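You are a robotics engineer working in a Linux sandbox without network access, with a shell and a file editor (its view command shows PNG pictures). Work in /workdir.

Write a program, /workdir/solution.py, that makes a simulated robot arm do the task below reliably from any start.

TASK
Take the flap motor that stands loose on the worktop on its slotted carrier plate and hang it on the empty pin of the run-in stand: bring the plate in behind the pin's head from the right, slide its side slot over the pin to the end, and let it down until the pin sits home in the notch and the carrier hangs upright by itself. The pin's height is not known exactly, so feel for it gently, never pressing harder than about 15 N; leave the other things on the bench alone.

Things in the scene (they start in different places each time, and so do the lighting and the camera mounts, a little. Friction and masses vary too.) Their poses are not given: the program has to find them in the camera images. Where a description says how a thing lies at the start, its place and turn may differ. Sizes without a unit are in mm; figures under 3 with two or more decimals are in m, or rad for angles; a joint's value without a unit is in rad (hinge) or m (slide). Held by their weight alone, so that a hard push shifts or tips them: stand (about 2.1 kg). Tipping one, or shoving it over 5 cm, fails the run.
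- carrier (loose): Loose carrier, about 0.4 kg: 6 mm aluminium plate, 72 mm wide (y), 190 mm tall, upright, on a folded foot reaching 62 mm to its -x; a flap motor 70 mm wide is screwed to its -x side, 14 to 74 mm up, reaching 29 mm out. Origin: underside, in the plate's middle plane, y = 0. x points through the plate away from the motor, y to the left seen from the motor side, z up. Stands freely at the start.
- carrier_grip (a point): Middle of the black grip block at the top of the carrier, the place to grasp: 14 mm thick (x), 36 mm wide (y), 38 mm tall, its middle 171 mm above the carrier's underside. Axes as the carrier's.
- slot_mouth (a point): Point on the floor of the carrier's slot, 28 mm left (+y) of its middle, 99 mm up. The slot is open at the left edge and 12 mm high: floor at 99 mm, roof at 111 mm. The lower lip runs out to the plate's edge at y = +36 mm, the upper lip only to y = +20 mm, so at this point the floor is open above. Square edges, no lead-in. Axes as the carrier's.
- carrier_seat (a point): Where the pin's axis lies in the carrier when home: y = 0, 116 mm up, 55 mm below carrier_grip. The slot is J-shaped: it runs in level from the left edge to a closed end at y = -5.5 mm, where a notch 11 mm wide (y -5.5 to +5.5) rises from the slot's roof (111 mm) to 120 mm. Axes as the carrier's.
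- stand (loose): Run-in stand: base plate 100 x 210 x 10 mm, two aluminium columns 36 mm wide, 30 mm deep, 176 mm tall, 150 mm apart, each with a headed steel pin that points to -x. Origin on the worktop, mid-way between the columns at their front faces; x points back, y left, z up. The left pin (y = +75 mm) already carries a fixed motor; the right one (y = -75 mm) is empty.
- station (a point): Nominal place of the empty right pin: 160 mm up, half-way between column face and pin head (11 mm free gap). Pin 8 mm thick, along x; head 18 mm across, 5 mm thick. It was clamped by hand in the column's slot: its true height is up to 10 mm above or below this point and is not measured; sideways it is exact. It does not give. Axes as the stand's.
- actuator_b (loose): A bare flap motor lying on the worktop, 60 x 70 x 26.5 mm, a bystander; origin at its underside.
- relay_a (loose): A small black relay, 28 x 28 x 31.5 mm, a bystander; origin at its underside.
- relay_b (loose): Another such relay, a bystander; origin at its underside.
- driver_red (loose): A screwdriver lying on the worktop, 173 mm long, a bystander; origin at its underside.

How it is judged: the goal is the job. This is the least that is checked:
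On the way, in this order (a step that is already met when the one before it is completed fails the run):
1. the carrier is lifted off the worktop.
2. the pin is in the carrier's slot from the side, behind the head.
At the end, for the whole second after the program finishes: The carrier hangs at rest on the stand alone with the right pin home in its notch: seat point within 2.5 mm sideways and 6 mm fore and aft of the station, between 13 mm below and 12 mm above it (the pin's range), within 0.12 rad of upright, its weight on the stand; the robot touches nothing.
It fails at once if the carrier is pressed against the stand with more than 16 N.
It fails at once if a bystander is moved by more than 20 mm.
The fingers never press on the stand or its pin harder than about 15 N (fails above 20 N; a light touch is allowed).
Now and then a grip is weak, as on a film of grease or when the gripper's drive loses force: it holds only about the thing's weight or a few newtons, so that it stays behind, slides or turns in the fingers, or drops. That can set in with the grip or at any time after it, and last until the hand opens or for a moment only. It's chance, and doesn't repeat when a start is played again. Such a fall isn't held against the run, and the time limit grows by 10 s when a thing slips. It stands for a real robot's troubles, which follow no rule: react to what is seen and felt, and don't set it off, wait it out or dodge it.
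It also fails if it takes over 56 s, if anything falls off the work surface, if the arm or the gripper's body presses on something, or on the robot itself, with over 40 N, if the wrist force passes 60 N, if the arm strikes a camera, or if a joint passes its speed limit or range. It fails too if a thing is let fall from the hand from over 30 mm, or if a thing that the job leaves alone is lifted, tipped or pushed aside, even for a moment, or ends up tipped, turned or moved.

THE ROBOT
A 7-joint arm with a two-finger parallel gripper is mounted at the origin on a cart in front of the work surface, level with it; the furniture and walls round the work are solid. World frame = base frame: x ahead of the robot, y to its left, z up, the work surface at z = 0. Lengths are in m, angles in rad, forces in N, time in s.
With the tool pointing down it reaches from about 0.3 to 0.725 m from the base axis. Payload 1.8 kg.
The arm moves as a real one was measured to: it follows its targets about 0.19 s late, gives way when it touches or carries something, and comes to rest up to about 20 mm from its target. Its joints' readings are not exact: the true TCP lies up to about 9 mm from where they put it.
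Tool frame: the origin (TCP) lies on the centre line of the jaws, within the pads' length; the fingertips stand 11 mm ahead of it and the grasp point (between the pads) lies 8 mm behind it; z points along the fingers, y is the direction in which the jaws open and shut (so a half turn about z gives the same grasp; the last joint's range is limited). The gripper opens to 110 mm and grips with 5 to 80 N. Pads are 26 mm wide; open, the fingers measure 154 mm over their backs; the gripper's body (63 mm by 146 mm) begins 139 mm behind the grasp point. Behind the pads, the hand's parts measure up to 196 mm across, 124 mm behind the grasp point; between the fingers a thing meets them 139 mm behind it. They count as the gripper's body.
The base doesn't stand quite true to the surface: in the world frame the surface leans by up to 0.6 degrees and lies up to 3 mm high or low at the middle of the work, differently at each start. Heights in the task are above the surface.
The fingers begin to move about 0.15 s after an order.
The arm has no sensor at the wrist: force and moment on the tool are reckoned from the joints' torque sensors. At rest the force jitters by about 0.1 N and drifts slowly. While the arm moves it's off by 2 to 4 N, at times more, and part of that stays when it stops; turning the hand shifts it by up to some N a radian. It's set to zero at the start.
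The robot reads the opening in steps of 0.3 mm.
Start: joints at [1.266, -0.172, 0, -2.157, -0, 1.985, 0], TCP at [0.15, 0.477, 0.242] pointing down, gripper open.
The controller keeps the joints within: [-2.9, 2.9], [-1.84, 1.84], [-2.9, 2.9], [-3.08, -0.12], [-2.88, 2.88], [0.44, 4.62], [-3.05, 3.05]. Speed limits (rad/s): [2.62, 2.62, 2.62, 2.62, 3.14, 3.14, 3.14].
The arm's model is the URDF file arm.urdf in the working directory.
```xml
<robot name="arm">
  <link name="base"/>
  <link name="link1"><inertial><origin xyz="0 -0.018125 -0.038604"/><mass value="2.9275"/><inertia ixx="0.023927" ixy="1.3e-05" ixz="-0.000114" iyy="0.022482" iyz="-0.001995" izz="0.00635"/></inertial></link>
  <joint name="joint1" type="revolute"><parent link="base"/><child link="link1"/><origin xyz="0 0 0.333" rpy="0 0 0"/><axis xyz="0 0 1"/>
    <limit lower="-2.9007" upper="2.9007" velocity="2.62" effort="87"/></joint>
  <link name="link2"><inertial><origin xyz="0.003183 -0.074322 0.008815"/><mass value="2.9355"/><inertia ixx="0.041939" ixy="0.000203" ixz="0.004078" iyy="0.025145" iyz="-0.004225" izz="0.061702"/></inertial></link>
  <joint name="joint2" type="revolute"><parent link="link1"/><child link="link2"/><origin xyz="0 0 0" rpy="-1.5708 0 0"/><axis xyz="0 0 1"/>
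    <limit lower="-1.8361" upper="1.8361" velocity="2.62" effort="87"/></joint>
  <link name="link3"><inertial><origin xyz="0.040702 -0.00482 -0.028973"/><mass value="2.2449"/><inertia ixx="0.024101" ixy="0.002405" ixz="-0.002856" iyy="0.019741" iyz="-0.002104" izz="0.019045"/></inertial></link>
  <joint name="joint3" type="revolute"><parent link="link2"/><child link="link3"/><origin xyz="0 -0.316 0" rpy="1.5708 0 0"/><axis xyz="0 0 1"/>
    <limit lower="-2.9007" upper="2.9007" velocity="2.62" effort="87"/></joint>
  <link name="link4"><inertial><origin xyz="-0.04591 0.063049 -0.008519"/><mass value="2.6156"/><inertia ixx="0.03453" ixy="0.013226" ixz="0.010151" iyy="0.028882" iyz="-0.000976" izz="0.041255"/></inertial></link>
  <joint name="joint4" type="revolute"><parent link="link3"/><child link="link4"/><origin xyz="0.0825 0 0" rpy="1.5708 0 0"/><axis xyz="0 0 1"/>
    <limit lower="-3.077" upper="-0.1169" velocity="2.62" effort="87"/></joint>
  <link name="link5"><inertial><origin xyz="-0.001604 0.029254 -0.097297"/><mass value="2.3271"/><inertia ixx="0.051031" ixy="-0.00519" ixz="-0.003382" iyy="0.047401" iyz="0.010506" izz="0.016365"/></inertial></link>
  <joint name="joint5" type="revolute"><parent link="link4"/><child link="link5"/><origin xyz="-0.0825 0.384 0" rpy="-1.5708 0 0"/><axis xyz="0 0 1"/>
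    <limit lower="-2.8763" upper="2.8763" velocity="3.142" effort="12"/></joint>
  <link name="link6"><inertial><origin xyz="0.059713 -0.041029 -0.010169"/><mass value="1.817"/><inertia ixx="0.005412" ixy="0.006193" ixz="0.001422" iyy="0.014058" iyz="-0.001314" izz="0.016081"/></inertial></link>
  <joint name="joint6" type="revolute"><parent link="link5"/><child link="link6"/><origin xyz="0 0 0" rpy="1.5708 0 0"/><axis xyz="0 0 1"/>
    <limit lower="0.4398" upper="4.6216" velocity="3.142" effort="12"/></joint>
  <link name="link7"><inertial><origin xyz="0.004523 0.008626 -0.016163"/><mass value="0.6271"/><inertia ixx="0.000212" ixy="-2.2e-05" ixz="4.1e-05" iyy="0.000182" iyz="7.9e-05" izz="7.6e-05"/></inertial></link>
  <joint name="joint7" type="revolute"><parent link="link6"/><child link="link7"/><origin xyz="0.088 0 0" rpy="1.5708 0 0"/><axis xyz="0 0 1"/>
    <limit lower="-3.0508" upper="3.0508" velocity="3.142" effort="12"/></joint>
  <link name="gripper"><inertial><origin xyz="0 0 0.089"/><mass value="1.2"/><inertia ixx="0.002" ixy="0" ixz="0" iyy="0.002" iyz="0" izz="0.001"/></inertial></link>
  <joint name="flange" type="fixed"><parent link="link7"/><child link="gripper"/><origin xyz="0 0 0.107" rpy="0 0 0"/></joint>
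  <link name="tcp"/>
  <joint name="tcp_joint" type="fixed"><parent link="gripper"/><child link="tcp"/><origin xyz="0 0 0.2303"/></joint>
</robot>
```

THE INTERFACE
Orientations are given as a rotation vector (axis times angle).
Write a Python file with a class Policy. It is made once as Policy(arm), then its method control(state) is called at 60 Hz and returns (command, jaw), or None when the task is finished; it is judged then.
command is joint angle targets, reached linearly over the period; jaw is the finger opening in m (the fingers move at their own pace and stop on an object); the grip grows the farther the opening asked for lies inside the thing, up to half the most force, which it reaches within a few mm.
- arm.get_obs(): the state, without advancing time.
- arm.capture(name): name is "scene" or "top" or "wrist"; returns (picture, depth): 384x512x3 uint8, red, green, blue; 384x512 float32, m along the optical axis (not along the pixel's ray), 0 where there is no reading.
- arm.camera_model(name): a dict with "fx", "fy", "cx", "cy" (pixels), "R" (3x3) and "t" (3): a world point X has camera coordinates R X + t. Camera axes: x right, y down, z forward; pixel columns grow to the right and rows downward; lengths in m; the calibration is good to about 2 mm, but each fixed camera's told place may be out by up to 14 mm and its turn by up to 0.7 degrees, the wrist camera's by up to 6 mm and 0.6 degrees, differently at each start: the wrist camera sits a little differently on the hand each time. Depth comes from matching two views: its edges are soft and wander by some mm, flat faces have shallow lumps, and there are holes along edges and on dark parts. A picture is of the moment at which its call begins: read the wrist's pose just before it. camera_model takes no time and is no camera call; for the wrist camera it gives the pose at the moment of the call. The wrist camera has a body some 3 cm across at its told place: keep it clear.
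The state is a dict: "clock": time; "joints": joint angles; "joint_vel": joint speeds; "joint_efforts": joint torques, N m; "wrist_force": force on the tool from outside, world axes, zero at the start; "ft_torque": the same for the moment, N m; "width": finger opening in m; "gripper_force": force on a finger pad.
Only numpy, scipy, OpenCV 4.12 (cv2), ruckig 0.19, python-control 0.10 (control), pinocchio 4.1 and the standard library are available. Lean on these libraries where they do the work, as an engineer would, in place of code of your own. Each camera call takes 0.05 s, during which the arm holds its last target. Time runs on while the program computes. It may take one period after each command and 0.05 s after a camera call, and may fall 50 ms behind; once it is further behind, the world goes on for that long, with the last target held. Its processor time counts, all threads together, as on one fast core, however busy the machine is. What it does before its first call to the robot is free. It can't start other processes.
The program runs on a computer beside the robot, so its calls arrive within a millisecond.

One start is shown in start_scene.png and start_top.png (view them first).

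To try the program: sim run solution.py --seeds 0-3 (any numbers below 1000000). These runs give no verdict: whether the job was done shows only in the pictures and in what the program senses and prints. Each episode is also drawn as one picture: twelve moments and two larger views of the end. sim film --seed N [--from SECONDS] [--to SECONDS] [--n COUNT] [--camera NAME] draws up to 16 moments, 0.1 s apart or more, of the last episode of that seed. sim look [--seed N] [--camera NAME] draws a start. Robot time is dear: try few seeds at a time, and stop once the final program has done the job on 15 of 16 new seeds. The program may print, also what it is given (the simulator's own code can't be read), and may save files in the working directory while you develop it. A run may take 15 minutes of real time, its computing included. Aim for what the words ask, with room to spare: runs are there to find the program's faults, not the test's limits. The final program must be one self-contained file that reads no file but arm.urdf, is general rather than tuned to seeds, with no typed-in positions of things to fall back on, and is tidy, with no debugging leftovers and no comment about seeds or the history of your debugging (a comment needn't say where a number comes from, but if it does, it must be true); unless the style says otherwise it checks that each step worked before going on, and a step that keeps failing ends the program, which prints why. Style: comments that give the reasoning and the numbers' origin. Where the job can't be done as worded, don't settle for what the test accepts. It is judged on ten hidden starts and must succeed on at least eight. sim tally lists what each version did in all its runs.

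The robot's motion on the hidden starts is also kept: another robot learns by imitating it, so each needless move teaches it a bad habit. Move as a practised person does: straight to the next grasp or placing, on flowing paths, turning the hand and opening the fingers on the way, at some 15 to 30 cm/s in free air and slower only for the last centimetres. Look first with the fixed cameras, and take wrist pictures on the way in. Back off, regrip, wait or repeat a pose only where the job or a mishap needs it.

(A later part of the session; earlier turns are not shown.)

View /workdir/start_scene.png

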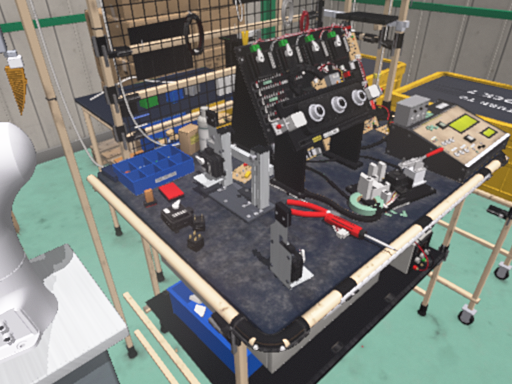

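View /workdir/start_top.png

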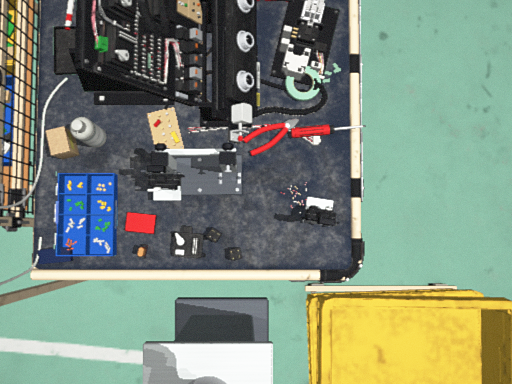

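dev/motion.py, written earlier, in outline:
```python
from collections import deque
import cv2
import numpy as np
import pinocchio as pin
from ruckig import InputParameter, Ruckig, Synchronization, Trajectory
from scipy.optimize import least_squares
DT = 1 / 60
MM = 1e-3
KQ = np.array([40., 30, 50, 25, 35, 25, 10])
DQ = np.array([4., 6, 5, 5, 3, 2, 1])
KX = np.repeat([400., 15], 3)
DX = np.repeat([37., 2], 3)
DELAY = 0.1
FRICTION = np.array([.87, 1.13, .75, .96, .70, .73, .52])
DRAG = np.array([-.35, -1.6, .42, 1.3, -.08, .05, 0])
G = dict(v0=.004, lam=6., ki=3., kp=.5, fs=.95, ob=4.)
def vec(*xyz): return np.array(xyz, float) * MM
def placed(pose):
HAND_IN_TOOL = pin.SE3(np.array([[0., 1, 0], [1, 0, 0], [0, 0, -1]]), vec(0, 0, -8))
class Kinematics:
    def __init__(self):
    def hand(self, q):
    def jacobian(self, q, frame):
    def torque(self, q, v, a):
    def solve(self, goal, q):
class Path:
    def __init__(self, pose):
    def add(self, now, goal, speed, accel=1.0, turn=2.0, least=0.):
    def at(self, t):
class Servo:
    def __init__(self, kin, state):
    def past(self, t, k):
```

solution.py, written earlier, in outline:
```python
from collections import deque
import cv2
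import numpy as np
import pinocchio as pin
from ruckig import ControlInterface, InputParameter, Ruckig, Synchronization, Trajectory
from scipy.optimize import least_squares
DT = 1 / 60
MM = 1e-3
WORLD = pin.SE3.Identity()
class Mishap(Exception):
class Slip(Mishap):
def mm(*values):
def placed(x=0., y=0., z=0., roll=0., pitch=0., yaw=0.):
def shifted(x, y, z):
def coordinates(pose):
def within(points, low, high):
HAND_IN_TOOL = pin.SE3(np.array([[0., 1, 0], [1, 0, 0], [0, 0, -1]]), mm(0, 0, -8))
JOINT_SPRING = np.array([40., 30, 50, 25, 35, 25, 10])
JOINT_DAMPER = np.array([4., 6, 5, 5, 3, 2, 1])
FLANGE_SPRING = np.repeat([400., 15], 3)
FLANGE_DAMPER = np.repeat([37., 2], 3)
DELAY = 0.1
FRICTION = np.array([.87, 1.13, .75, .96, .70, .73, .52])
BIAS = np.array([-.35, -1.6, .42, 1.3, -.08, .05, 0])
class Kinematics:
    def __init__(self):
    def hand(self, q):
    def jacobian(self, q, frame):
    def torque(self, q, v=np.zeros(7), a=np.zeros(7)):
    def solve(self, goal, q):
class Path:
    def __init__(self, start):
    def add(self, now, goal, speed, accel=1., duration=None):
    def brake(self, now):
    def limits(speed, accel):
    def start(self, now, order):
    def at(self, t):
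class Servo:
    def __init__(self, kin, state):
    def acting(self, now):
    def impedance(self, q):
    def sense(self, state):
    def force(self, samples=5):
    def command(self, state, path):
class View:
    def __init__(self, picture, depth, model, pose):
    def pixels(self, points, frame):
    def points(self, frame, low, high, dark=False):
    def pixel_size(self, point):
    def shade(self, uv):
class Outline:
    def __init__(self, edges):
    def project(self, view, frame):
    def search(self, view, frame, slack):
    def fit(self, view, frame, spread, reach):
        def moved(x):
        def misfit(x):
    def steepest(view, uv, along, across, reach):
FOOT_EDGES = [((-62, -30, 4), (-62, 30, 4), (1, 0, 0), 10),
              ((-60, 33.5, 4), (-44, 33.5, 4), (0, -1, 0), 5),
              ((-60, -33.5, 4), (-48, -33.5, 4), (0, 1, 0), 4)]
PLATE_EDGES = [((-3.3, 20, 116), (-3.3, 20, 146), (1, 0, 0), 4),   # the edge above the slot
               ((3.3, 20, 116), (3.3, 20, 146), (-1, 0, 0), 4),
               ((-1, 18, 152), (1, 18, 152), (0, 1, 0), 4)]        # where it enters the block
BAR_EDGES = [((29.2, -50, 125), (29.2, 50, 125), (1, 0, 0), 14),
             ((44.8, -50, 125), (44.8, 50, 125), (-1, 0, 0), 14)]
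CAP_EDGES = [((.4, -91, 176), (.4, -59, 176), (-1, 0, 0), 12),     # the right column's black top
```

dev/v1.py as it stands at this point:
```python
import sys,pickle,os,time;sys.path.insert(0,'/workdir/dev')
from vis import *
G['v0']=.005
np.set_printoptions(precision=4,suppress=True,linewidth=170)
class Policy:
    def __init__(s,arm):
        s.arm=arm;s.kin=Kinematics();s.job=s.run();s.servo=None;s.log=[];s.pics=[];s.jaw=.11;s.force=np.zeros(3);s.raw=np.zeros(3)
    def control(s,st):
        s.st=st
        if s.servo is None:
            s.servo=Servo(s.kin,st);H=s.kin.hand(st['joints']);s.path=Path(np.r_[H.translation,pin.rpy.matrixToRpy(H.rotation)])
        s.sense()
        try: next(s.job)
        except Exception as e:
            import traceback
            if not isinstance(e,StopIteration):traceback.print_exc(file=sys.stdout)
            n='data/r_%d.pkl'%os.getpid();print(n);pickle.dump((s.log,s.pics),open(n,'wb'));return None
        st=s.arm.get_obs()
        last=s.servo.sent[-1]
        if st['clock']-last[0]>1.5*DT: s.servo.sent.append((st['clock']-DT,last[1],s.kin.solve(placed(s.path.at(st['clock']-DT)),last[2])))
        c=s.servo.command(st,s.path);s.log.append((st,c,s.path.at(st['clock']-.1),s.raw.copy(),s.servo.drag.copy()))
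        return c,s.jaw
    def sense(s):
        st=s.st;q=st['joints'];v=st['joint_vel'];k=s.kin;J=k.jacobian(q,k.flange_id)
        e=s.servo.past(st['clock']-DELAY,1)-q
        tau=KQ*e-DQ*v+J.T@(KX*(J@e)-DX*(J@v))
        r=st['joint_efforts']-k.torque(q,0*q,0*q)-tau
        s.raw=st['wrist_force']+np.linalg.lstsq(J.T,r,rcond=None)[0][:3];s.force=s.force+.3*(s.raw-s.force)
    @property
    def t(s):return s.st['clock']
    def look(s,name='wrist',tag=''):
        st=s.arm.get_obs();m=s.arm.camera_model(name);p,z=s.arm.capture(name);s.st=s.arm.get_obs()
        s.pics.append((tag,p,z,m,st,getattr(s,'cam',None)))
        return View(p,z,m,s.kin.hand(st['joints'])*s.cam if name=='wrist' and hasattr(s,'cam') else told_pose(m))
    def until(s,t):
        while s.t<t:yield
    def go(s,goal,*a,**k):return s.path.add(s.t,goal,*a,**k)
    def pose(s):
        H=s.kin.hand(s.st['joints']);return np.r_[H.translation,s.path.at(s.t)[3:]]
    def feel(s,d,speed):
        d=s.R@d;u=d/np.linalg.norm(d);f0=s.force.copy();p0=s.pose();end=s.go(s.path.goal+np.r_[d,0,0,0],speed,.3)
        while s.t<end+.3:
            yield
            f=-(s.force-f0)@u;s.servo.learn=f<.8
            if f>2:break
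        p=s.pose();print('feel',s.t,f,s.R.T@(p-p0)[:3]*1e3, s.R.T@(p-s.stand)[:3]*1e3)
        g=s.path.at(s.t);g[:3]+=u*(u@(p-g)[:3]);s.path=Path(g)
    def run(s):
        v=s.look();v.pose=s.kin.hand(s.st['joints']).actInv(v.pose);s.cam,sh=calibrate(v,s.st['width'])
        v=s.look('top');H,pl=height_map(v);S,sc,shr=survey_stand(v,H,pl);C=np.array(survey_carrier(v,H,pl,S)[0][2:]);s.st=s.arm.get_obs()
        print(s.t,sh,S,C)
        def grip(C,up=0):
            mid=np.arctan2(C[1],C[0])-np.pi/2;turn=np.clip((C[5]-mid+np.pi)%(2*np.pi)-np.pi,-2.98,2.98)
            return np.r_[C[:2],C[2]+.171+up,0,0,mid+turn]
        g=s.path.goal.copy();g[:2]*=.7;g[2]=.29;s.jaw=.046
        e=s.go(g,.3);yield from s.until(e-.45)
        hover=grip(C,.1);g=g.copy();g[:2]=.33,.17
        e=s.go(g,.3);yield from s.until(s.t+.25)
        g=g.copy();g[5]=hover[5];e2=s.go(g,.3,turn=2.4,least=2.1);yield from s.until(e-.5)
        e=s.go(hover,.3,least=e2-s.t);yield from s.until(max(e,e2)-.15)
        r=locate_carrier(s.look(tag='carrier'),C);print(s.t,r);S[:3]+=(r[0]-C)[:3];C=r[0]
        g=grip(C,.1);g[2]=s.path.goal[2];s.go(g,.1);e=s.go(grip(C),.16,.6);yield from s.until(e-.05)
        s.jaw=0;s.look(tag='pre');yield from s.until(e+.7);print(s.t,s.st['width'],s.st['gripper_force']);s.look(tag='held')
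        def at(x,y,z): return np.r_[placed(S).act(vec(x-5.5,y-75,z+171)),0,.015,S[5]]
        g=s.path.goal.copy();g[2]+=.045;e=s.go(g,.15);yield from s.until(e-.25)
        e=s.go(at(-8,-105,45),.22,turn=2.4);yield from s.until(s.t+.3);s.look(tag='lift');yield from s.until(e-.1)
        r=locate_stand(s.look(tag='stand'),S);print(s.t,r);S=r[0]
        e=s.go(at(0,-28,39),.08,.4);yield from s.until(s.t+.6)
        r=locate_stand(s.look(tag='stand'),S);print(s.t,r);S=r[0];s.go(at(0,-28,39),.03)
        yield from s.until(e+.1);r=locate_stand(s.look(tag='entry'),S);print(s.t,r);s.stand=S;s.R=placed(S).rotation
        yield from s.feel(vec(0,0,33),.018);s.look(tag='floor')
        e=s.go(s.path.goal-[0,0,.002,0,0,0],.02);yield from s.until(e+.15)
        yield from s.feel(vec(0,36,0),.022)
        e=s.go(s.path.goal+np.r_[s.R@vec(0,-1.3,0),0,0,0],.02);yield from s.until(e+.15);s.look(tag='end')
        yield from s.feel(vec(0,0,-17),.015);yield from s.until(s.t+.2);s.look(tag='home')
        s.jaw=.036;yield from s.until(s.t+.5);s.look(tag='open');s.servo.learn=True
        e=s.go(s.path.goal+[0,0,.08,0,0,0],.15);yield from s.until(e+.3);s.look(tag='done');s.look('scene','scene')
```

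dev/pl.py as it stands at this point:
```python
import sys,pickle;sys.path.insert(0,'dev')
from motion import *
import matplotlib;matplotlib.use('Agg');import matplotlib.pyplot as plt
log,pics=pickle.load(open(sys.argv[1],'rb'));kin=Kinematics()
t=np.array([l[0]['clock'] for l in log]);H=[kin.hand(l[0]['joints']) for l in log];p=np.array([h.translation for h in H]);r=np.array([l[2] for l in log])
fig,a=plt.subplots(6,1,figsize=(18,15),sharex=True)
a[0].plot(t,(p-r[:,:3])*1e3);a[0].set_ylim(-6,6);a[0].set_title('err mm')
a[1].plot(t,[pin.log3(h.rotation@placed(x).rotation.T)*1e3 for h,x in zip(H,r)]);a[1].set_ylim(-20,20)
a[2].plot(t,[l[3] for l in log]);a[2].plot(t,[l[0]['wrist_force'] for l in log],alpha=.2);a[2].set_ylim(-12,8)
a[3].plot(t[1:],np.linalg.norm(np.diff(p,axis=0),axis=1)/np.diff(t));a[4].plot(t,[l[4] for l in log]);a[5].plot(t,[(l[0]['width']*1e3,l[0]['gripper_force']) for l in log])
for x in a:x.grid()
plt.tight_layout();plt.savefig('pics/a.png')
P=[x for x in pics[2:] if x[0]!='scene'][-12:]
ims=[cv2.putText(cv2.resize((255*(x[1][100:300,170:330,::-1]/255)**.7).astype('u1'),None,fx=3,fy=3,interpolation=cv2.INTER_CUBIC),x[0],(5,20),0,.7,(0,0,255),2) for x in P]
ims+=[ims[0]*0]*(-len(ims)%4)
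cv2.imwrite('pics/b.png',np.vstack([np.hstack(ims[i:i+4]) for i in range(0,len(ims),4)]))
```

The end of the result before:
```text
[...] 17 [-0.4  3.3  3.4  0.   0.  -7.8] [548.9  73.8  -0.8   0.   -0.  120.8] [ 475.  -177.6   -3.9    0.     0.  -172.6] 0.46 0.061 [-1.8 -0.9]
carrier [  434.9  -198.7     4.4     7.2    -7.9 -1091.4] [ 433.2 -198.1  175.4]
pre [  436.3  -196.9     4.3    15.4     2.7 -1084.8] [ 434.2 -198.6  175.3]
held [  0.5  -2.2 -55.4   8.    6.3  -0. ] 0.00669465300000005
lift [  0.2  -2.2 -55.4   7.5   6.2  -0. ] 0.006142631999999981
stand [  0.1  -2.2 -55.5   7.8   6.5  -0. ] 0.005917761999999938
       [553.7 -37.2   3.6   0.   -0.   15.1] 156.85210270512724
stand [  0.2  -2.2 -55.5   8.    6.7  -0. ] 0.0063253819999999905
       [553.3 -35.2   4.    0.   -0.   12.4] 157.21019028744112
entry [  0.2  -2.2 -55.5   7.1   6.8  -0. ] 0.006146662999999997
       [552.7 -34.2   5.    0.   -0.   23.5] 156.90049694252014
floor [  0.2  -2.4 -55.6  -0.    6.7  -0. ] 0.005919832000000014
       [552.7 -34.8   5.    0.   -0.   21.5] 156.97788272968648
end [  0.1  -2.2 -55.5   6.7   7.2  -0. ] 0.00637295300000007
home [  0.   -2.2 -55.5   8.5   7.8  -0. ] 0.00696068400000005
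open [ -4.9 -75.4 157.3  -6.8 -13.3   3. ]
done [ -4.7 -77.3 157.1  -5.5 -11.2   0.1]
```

```bash
cd /workdir; cat > dev/rec.py <<'E'
import sys,pickle,os,traceback;sys.path.insert(0,'/workdir')
import solution as S
from solution import *
np.set_printoptions(precision=1,suppress=True,linewidth=200)
class Policy(S.Policy):
    def __init__(s,arm):
        super().__init__(arm);s.log=[];s.pics=[]
    def meddle(s,out): return out
    def control(s,st):
        try: out=super().control(st)
        except Exception: traceback.print_exc(file=sys.stdout);out=None
        if out is None:
            n='data/r_%d.pkl'%os.getpid()
            if s.stand is not None and s.carrier is not None: print(n,'final pin',s.pin_in_carrier(),'rpy',coordinates(s.stand.actInv(s.carrier))[3:]*1e3,'load',(s.empty-s.free))
            pickle.dump((s.log,s.pics),open(n,'wb'));return None
        out=s.meddle(out)
        s.log.append((st,out[0],s.path.at(st['clock']-.1),s.servo.forces[-1],s.servo.bias.copy()));return out
    def capture(s,name):
        v=super().capture(name);f=sys._getframe(1)
        if f.f_code.co_name=='look':f=f.f_back
        s.pics.append(('%s %.1f'%(f.f_code.co_name,s.state['clock']),v.picture,v.depth,dict(fx=v.focal[0],fy=v.focal[1],cx=v.centre[0],cy=v.centre[1]),s.state,s.camera,s.stand,s.carrier,s.grip));return v
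    def feel(s,*a):
        r=yield from super().feel(*a);print('  feel %.1f'%s.now,a[1].round(),r,s.pin_in_carrier(),'pin_z %.1f'%s.pin_z,s.servo.force()-s.free);return r
    def follow_grip(s,v,always=False):
        r=super().follow_grip(v,always)
        if r>1:print('  moved %.1f at %.1f'%(r,s.now),coordinates(s.grip*shifted(0,0,171))*1e3)
        return r
E
sed -i 's/from motion import \*/sys.path.insert(0,".");from solution import */; s/placed(x)/placed(*x)/; s/cv2.imwrite(.pics\/b.png/cv2.imwrite(sys.argv[2] if len(sys.argv)>2 else '"'"'pics\/b.png/' dev/pl.py
sim run dev/rec.py --seeds 1-4 | tee /tmp/o.txt
```

```text
seed 1: ran (17.7 s)
  peaks (forces smoothed over 0.04 s; joint_speed as a share of its limit): {'wrist_N': 7.77, 'joint_speed': 0.64}
  printed:
      moved 1.2 at 5.0 [ 1.8  0.1 -0.6  3.7 12.3 -0.1]
      moved 4.5 at 5.7 [ 1.8  0.1 -5.1  1.4  9.7 -0. ]
    At 5.7 s: the carrier has slipped 5 mm in the fingers.
      feel 7.9 [ 0.  0. -1.] True [ -6.9 168.8 153. ] pin_z 150.0 [0.5 0.3 2.9]
      moved 1.5 at 9.7 [ 2.   0.7 -0.1  2.   9.4 -0.1]
      feel 12.4 [0. 0. 1.] True [ -0.2  27.9 102. ] pin_z 155.6 [ 0.2  0.2 -1.8]
      feel 14.0 [-0.  1.  0.] True [  0.2  -1.8 104.8] pin_z 156.7 [ 0.2 -1.9  0. ]
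      feel 15.1 [ 0.  0. -1.] True [ -0.1   0.2 116.5] pin_z 156.7 [-0.5 -0.1  3.7]
    The carrier hangs on the pin, felt 156.7 mm up.
    data/r_1638.pkl final pin [ -0.5   2.1 116.7] rpy [ -6.1 -17.5  -6.7] load [-1.1 -0.1  4.9]
seed 2: ran (13.32 s)
  peaks (forces smoothed over 0.04 s; joint_speed as a share of its limit): {'wrist_N': 6.88, 'joint_speed': 0.66}
  printed:
      feel 8.1 [0. 0. 1.] True [  0.1  28.  102.2] pin_z 161.1 [ 0.1  0.  -2.3]
      feel 9.6 [0. 1. 0.] True [ -0.   -0.7 104.9] pin_z 161.9 [-0.4 -1.9  0.1]
      feel 10.8 [ 0.  0. -1.] True [  0.1  -0.2 116.3] pin_z 161.9 [-0.6 -0.1  3.9]
    The carrier hangs on the pin, felt 161.9 mm up.
    data/r_1640.pkl final pin [ -1.4   1.2 116.5] rpy [  1.9 -33.8  10.3] load [-0.2  0.3  4.6]
seed 3: ran (14.25 s)
  peaks (forces smoothed over 0.04 s; joint_speed as a share of its limit): {'wrist_N': 6.82, 'joint_speed': 0.67}
  printed:
      moved 2.8 at 5.1 [ 1.1 -2.6 -0.1  1.4  5.1 -0.1]
      feel 8.9 [0. 0. 1.] True [  0.   28.2 102.4] pin_z 151.4 [ 0.3  0.1 -2.3]
      feel 10.6 [0. 1. 0.] True [  0.2  -1.1 105.1] pin_z 152.0 [ 0.2 -2.4 -0.4]
      feel 11.7 [ 0.  0. -1.] True [ -0.1  -0.1 116.5] pin_z 152.0 [-0.5 -0.   3.6]
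    The carrier hangs on the pin, felt 152.0 mm up.
    data/r_1647.pkl final pin [ -0.6   1.6 116.7] rpy [-21.3 -33.8   8.8] load [ 0.6 -0.   4.3]
seed 4: ran (21.7 s)
  peaks (forces smoothed over 0.04 s; joint_speed as a share of its limit): {'wrist_N': 5.83, 'joint_speed': 0.68}
  printed:
    At 3.2 s: the grip block is not under the hand.
    At 7.0 s: the grip block is not under the hand.
    At 10.9 s: the grip block is not under the hand.
      moved 2.0 at 16.3 [ 0.6 -0.7  1.   0.6  0.4 -0. ]
    At 17.4 s: the hand has bumped into something.
    At 19.4 s: the stand's column is not in the wrist picture.
    Stopped: 5 attempts have failed.
    data/r_1648.pkl final pin [  1.4 104.4 107.1] rpy [   8.3   26.  2391.9] load [0.  0.  3.9]
seed 1 drawn, picture: /workdir/pics/film_24_1.png
seed 2 drawn, picture: /workdir/pics/film_24_2.png
seed 3 drawn, picture: /workdir/pics/film_24_3.png
seed 4 drawn, picture: /workdir/pics/film_24_4.png
4 run
```

```bash
cd /workdir; python3 dev/pl.py data/r_1638.pkl; cp pics/a.png pics/c.png; python3 dev/pl.py data/r_1648.pkl; python3 - <<'E'
import pickle,cv2,numpy as np
log,pics=pickle.load(open('data/r_1648.pkl','rb'))
ims=[cv2.putText(x[1][...,::-1].copy(),x[0],(5,20),0,.7,(0,0,255),2) for x in pics[2:]];ims+=[ims[0]*0]*(-len(ims)%4)
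cv2.imwrite('pics/b.png',np.vstack([np.hstack(ims[i:i+4]) for i in range(0,len(ims),4)]))
E
```

View /workdir/pics/b.png

View /workdir/pics/a.png

View /workdir/pics/c.png

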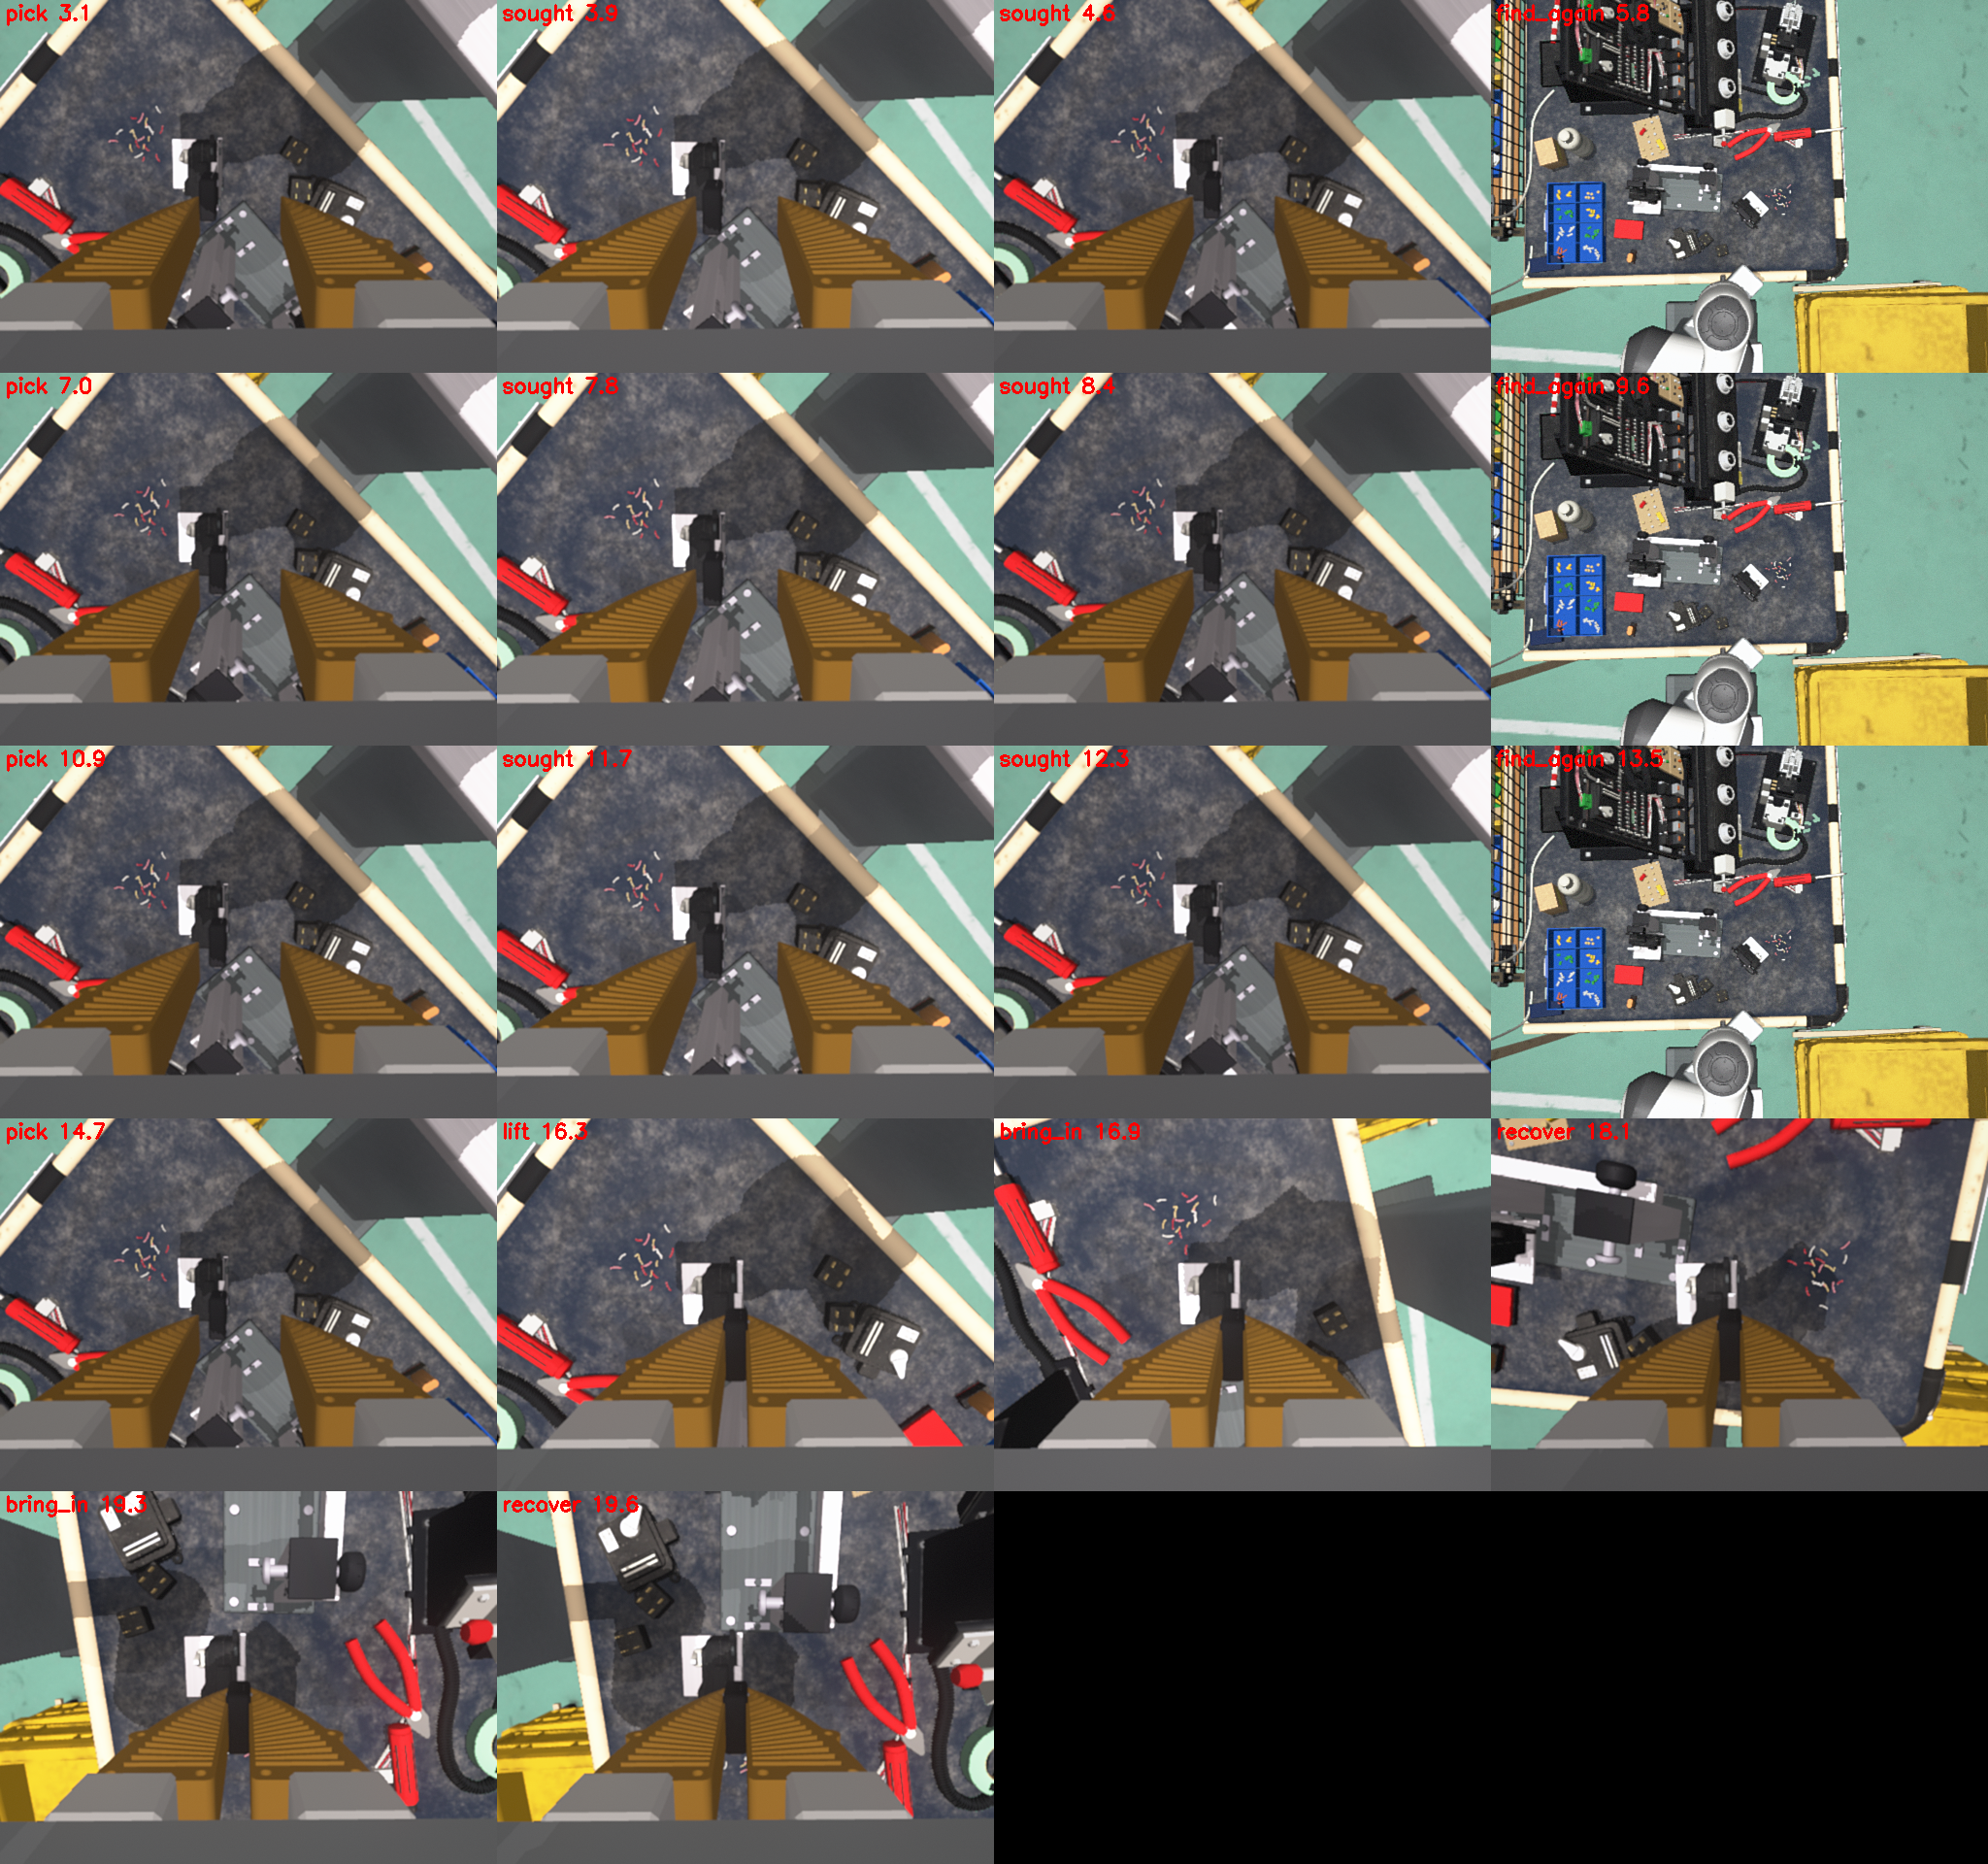

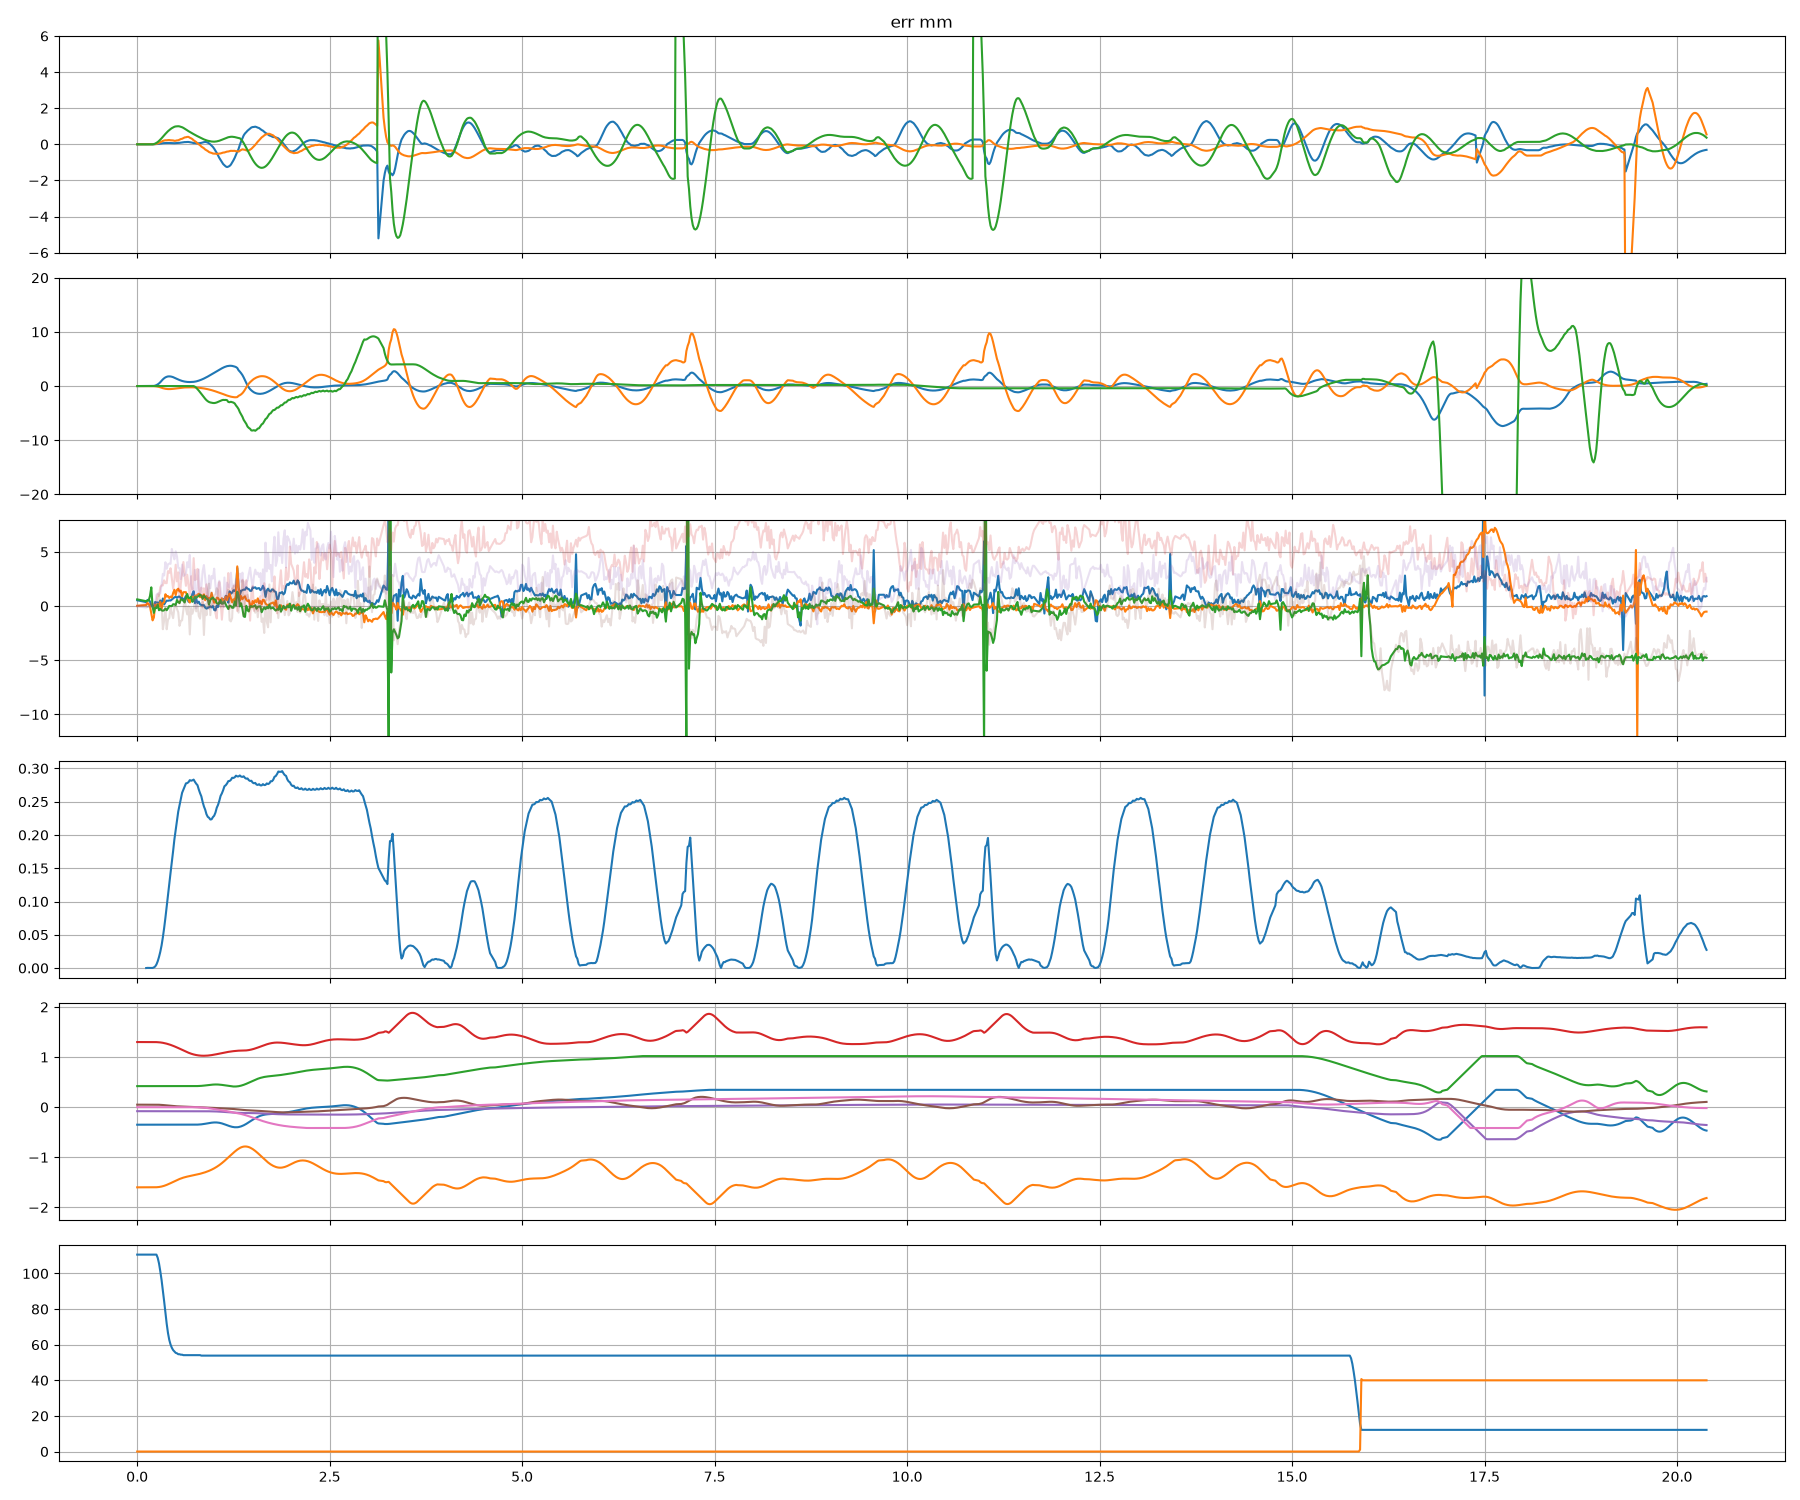

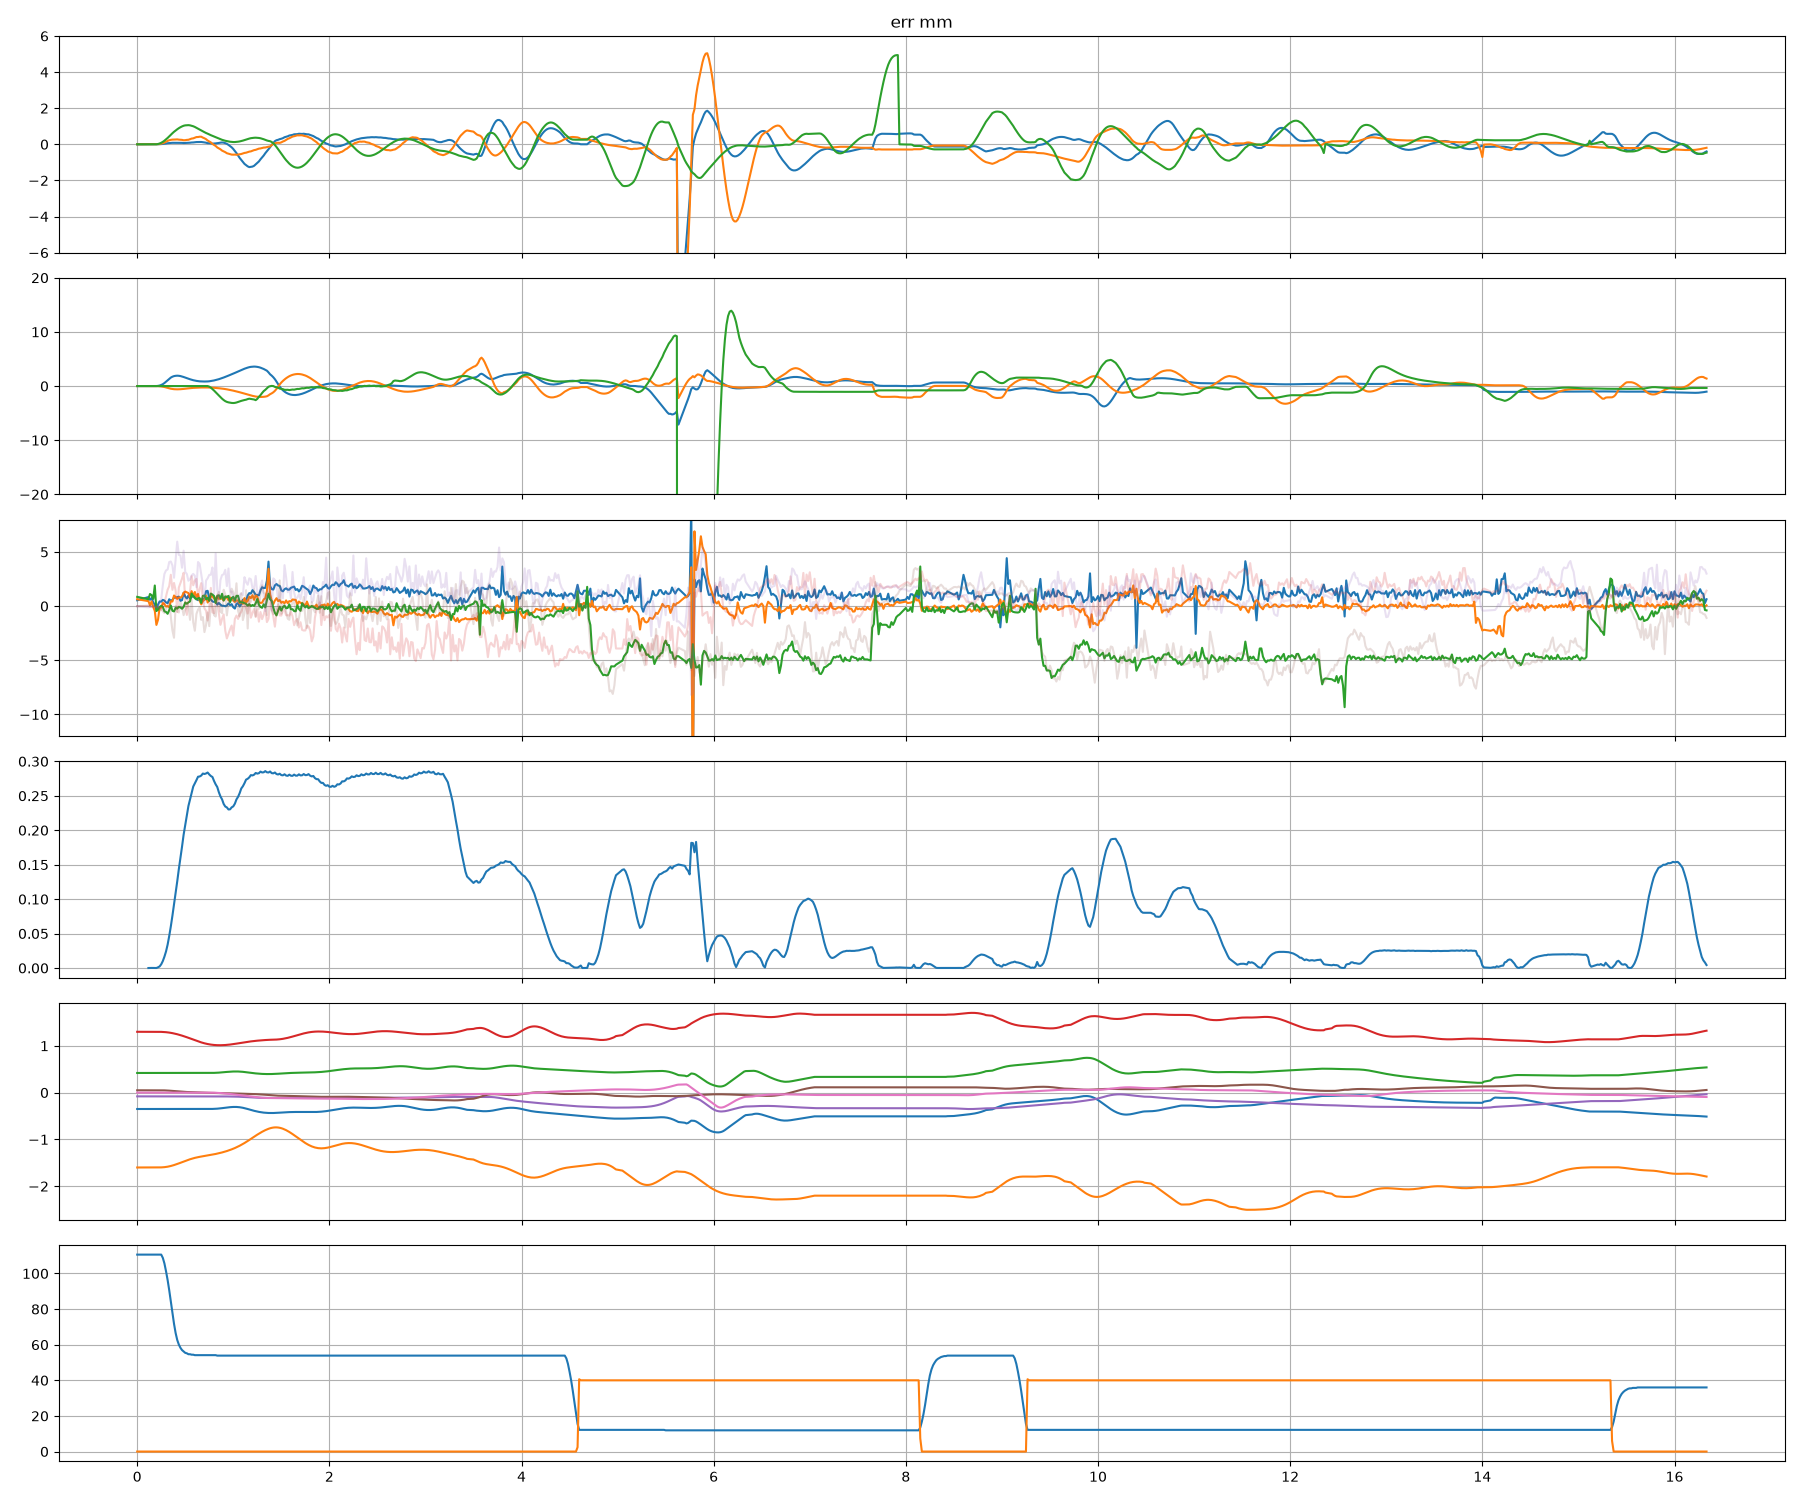

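```bash
cd /workdir; cat > dev/id4.py <<'E'
import sys,pickle;sys.path[:0]=['.']
from solution import *
from scipy.signal import savgol_filter as sg
np.set_printoptions(precision=2,suppress=True,linewidth=200)
kin=Kinematics();ALL=[]
for n in sys.argv[1:]:
    log,_=pickle.load(open(n,'rb'));t=np.array([l[0]['clock'] for l in log]);tt=np.arange(t[0],t[-1],DT)
    from scipy.interpolate import CubicSpline
    I=lambda x:np.stack([np.interp(tt,t,c) for c in np.array(x).T],1)
    q=CubicSpline(t,[l[0]['joints'] for l in log])(tt);v=sg(q,5,2,1,DT,axis=0);a=sg(q,7,3,2,DT,axis=0)
    T=[];C=[]
    for i,l in enumerate(log):
        if i and t[i]-t[i-1]>1.5*DT:T.append(t[i]-DT);C.append(C[-1])
        T.append(t[i]);C.append(l[1])
    c=np.stack([np.interp(tt-.1,T,x) for x in np.array(C).T],1);w=I([[l[0]['gripper_force']] for l in log])[:,0]
    sv=Servo(kin,log[0][0]);r=[]
    for i in range(len(tt)):
        J,K,D=sv.impedance(q[i]);r.append(K@(c[i]-q[i])-D@v[i]-kin.torque(q[i],v[i],a[i])+kin.torque(q[i]))
    r=sg(np.array(r),7,2,axis=0);ok=(w<1)&(abs(v[:,6])<1.8)&(abs(a).max(1)<6);g=np.array([kin.torque(x) for x in q])
    ALL.append((r[ok],v[ok],a[ok],g[ok]));print(n,'max v',abs(v).max(0))
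    out=[]
    for j in range(7):
        k=ok&(abs(v[:,j])>.01)
        out.append([np.median(r[k&(v[:,j]*s>0),j]) if (k&(v[:,j]*s>0)).sum()>5 else np.nan for s in(1,-1)])
    print(np.array(out).T)
r,v,a,g=(np.vstack(x) for x in zip(*ALL))
for j in range(7):
    k=abs(v[:,j])>.01
    A=np.c_[np.sign(v[k,j]),np.ones(k.sum()),v[k,j],a[k,j],g[k,j]-g[k,j].mean()]
    x=least_squares(lambda x:np.r_[A@x-r[k,j],x*.01],np.zeros(5),loss='soft_l1',f_scale=.1).x;print(j,k.sum(),x,g[k,j].mean().round(1),np.median(abs(A@x-r[k,j])).round(2))
print(FRICTION+BIAS,-FRICTION+BIAS)
E
OMP_NUM_THREADS=1 python3 dev/id4.py data/r_1638.pkl data/r_164[078].pkl data/run0.pkl
```

```text
data/r_1638.pkl max v [0.85 0.91 0.05 0.64 0.08 0.4  2.  ]
[[ 0.69 -0.26   nan  2.21   nan  0.6   0.36]
 [-1.2  -2.36   nan  0.22 -0.94 -0.7  -0.53]]
data/r_1640.pkl max v [0.86 0.89 0.01 0.6  0.05 0.56 2.06]
[[  nan -0.56   nan  2.42   nan  0.82  0.53]
 [-1.38 -2.33   nan  0.24 -0.82 -0.73 -0.39]]
data/r_1647.pkl max v [0.86 0.9  0.01 0.61 0.1  0.73 2.12]
[[ 0.68 -0.28   nan  2.21   nan  0.59  0.14]
 [-1.09 -2.37   nan  0.25 -0.79 -0.73 -0.53]]
data/r_1648.pkl max v [0.85 0.92 0.02 0.68 0.1  0.42 2.13]
[[  nan -0.32   nan  2.31   nan  0.69  0.06]
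 [-0.9  -2.38   nan  0.36 -0.71 -0.63 -0.59]]
data/run0.pkl max v [1.13 1.   0.01 0.67 0.01 0.43 1.65]
[[  nan -0.3    nan  2.28   nan  0.67   nan]
 [-1.24 -2.37   nan  0.3    nan -0.71 -0.62]]
0 912 [ 0.93 -0.24  0.03 -0.    0.  ] 0.0 0.11
1 2022 [ 0.93 -1.35  0.03  0.02  0.03] -20.1 0.14
2 4 [ 0.69  0.69 -0.11 -1.32 -0.65] -0.2 0.02
3 1973 [ 0.96  1.29  0.17 -0.01 -0.09] 25.2 0.1
4 93 [ 0.43 -0.43 -0.29  0.05  0.73] 0.7 0.08
5 1845 [ 0.64  0.02  0.26  0.01 -0.62] 2.6 0.07
6 858 [ 0.53 -0.12 -0.21 -0.   -6.82] -0.0 0.04
[ 0.52 -0.47  1.17  2.26  0.62  0.78  0.52] [-1.22 -2.73 -0.33  0.34 -0.78 -0.68 -0.52]
```

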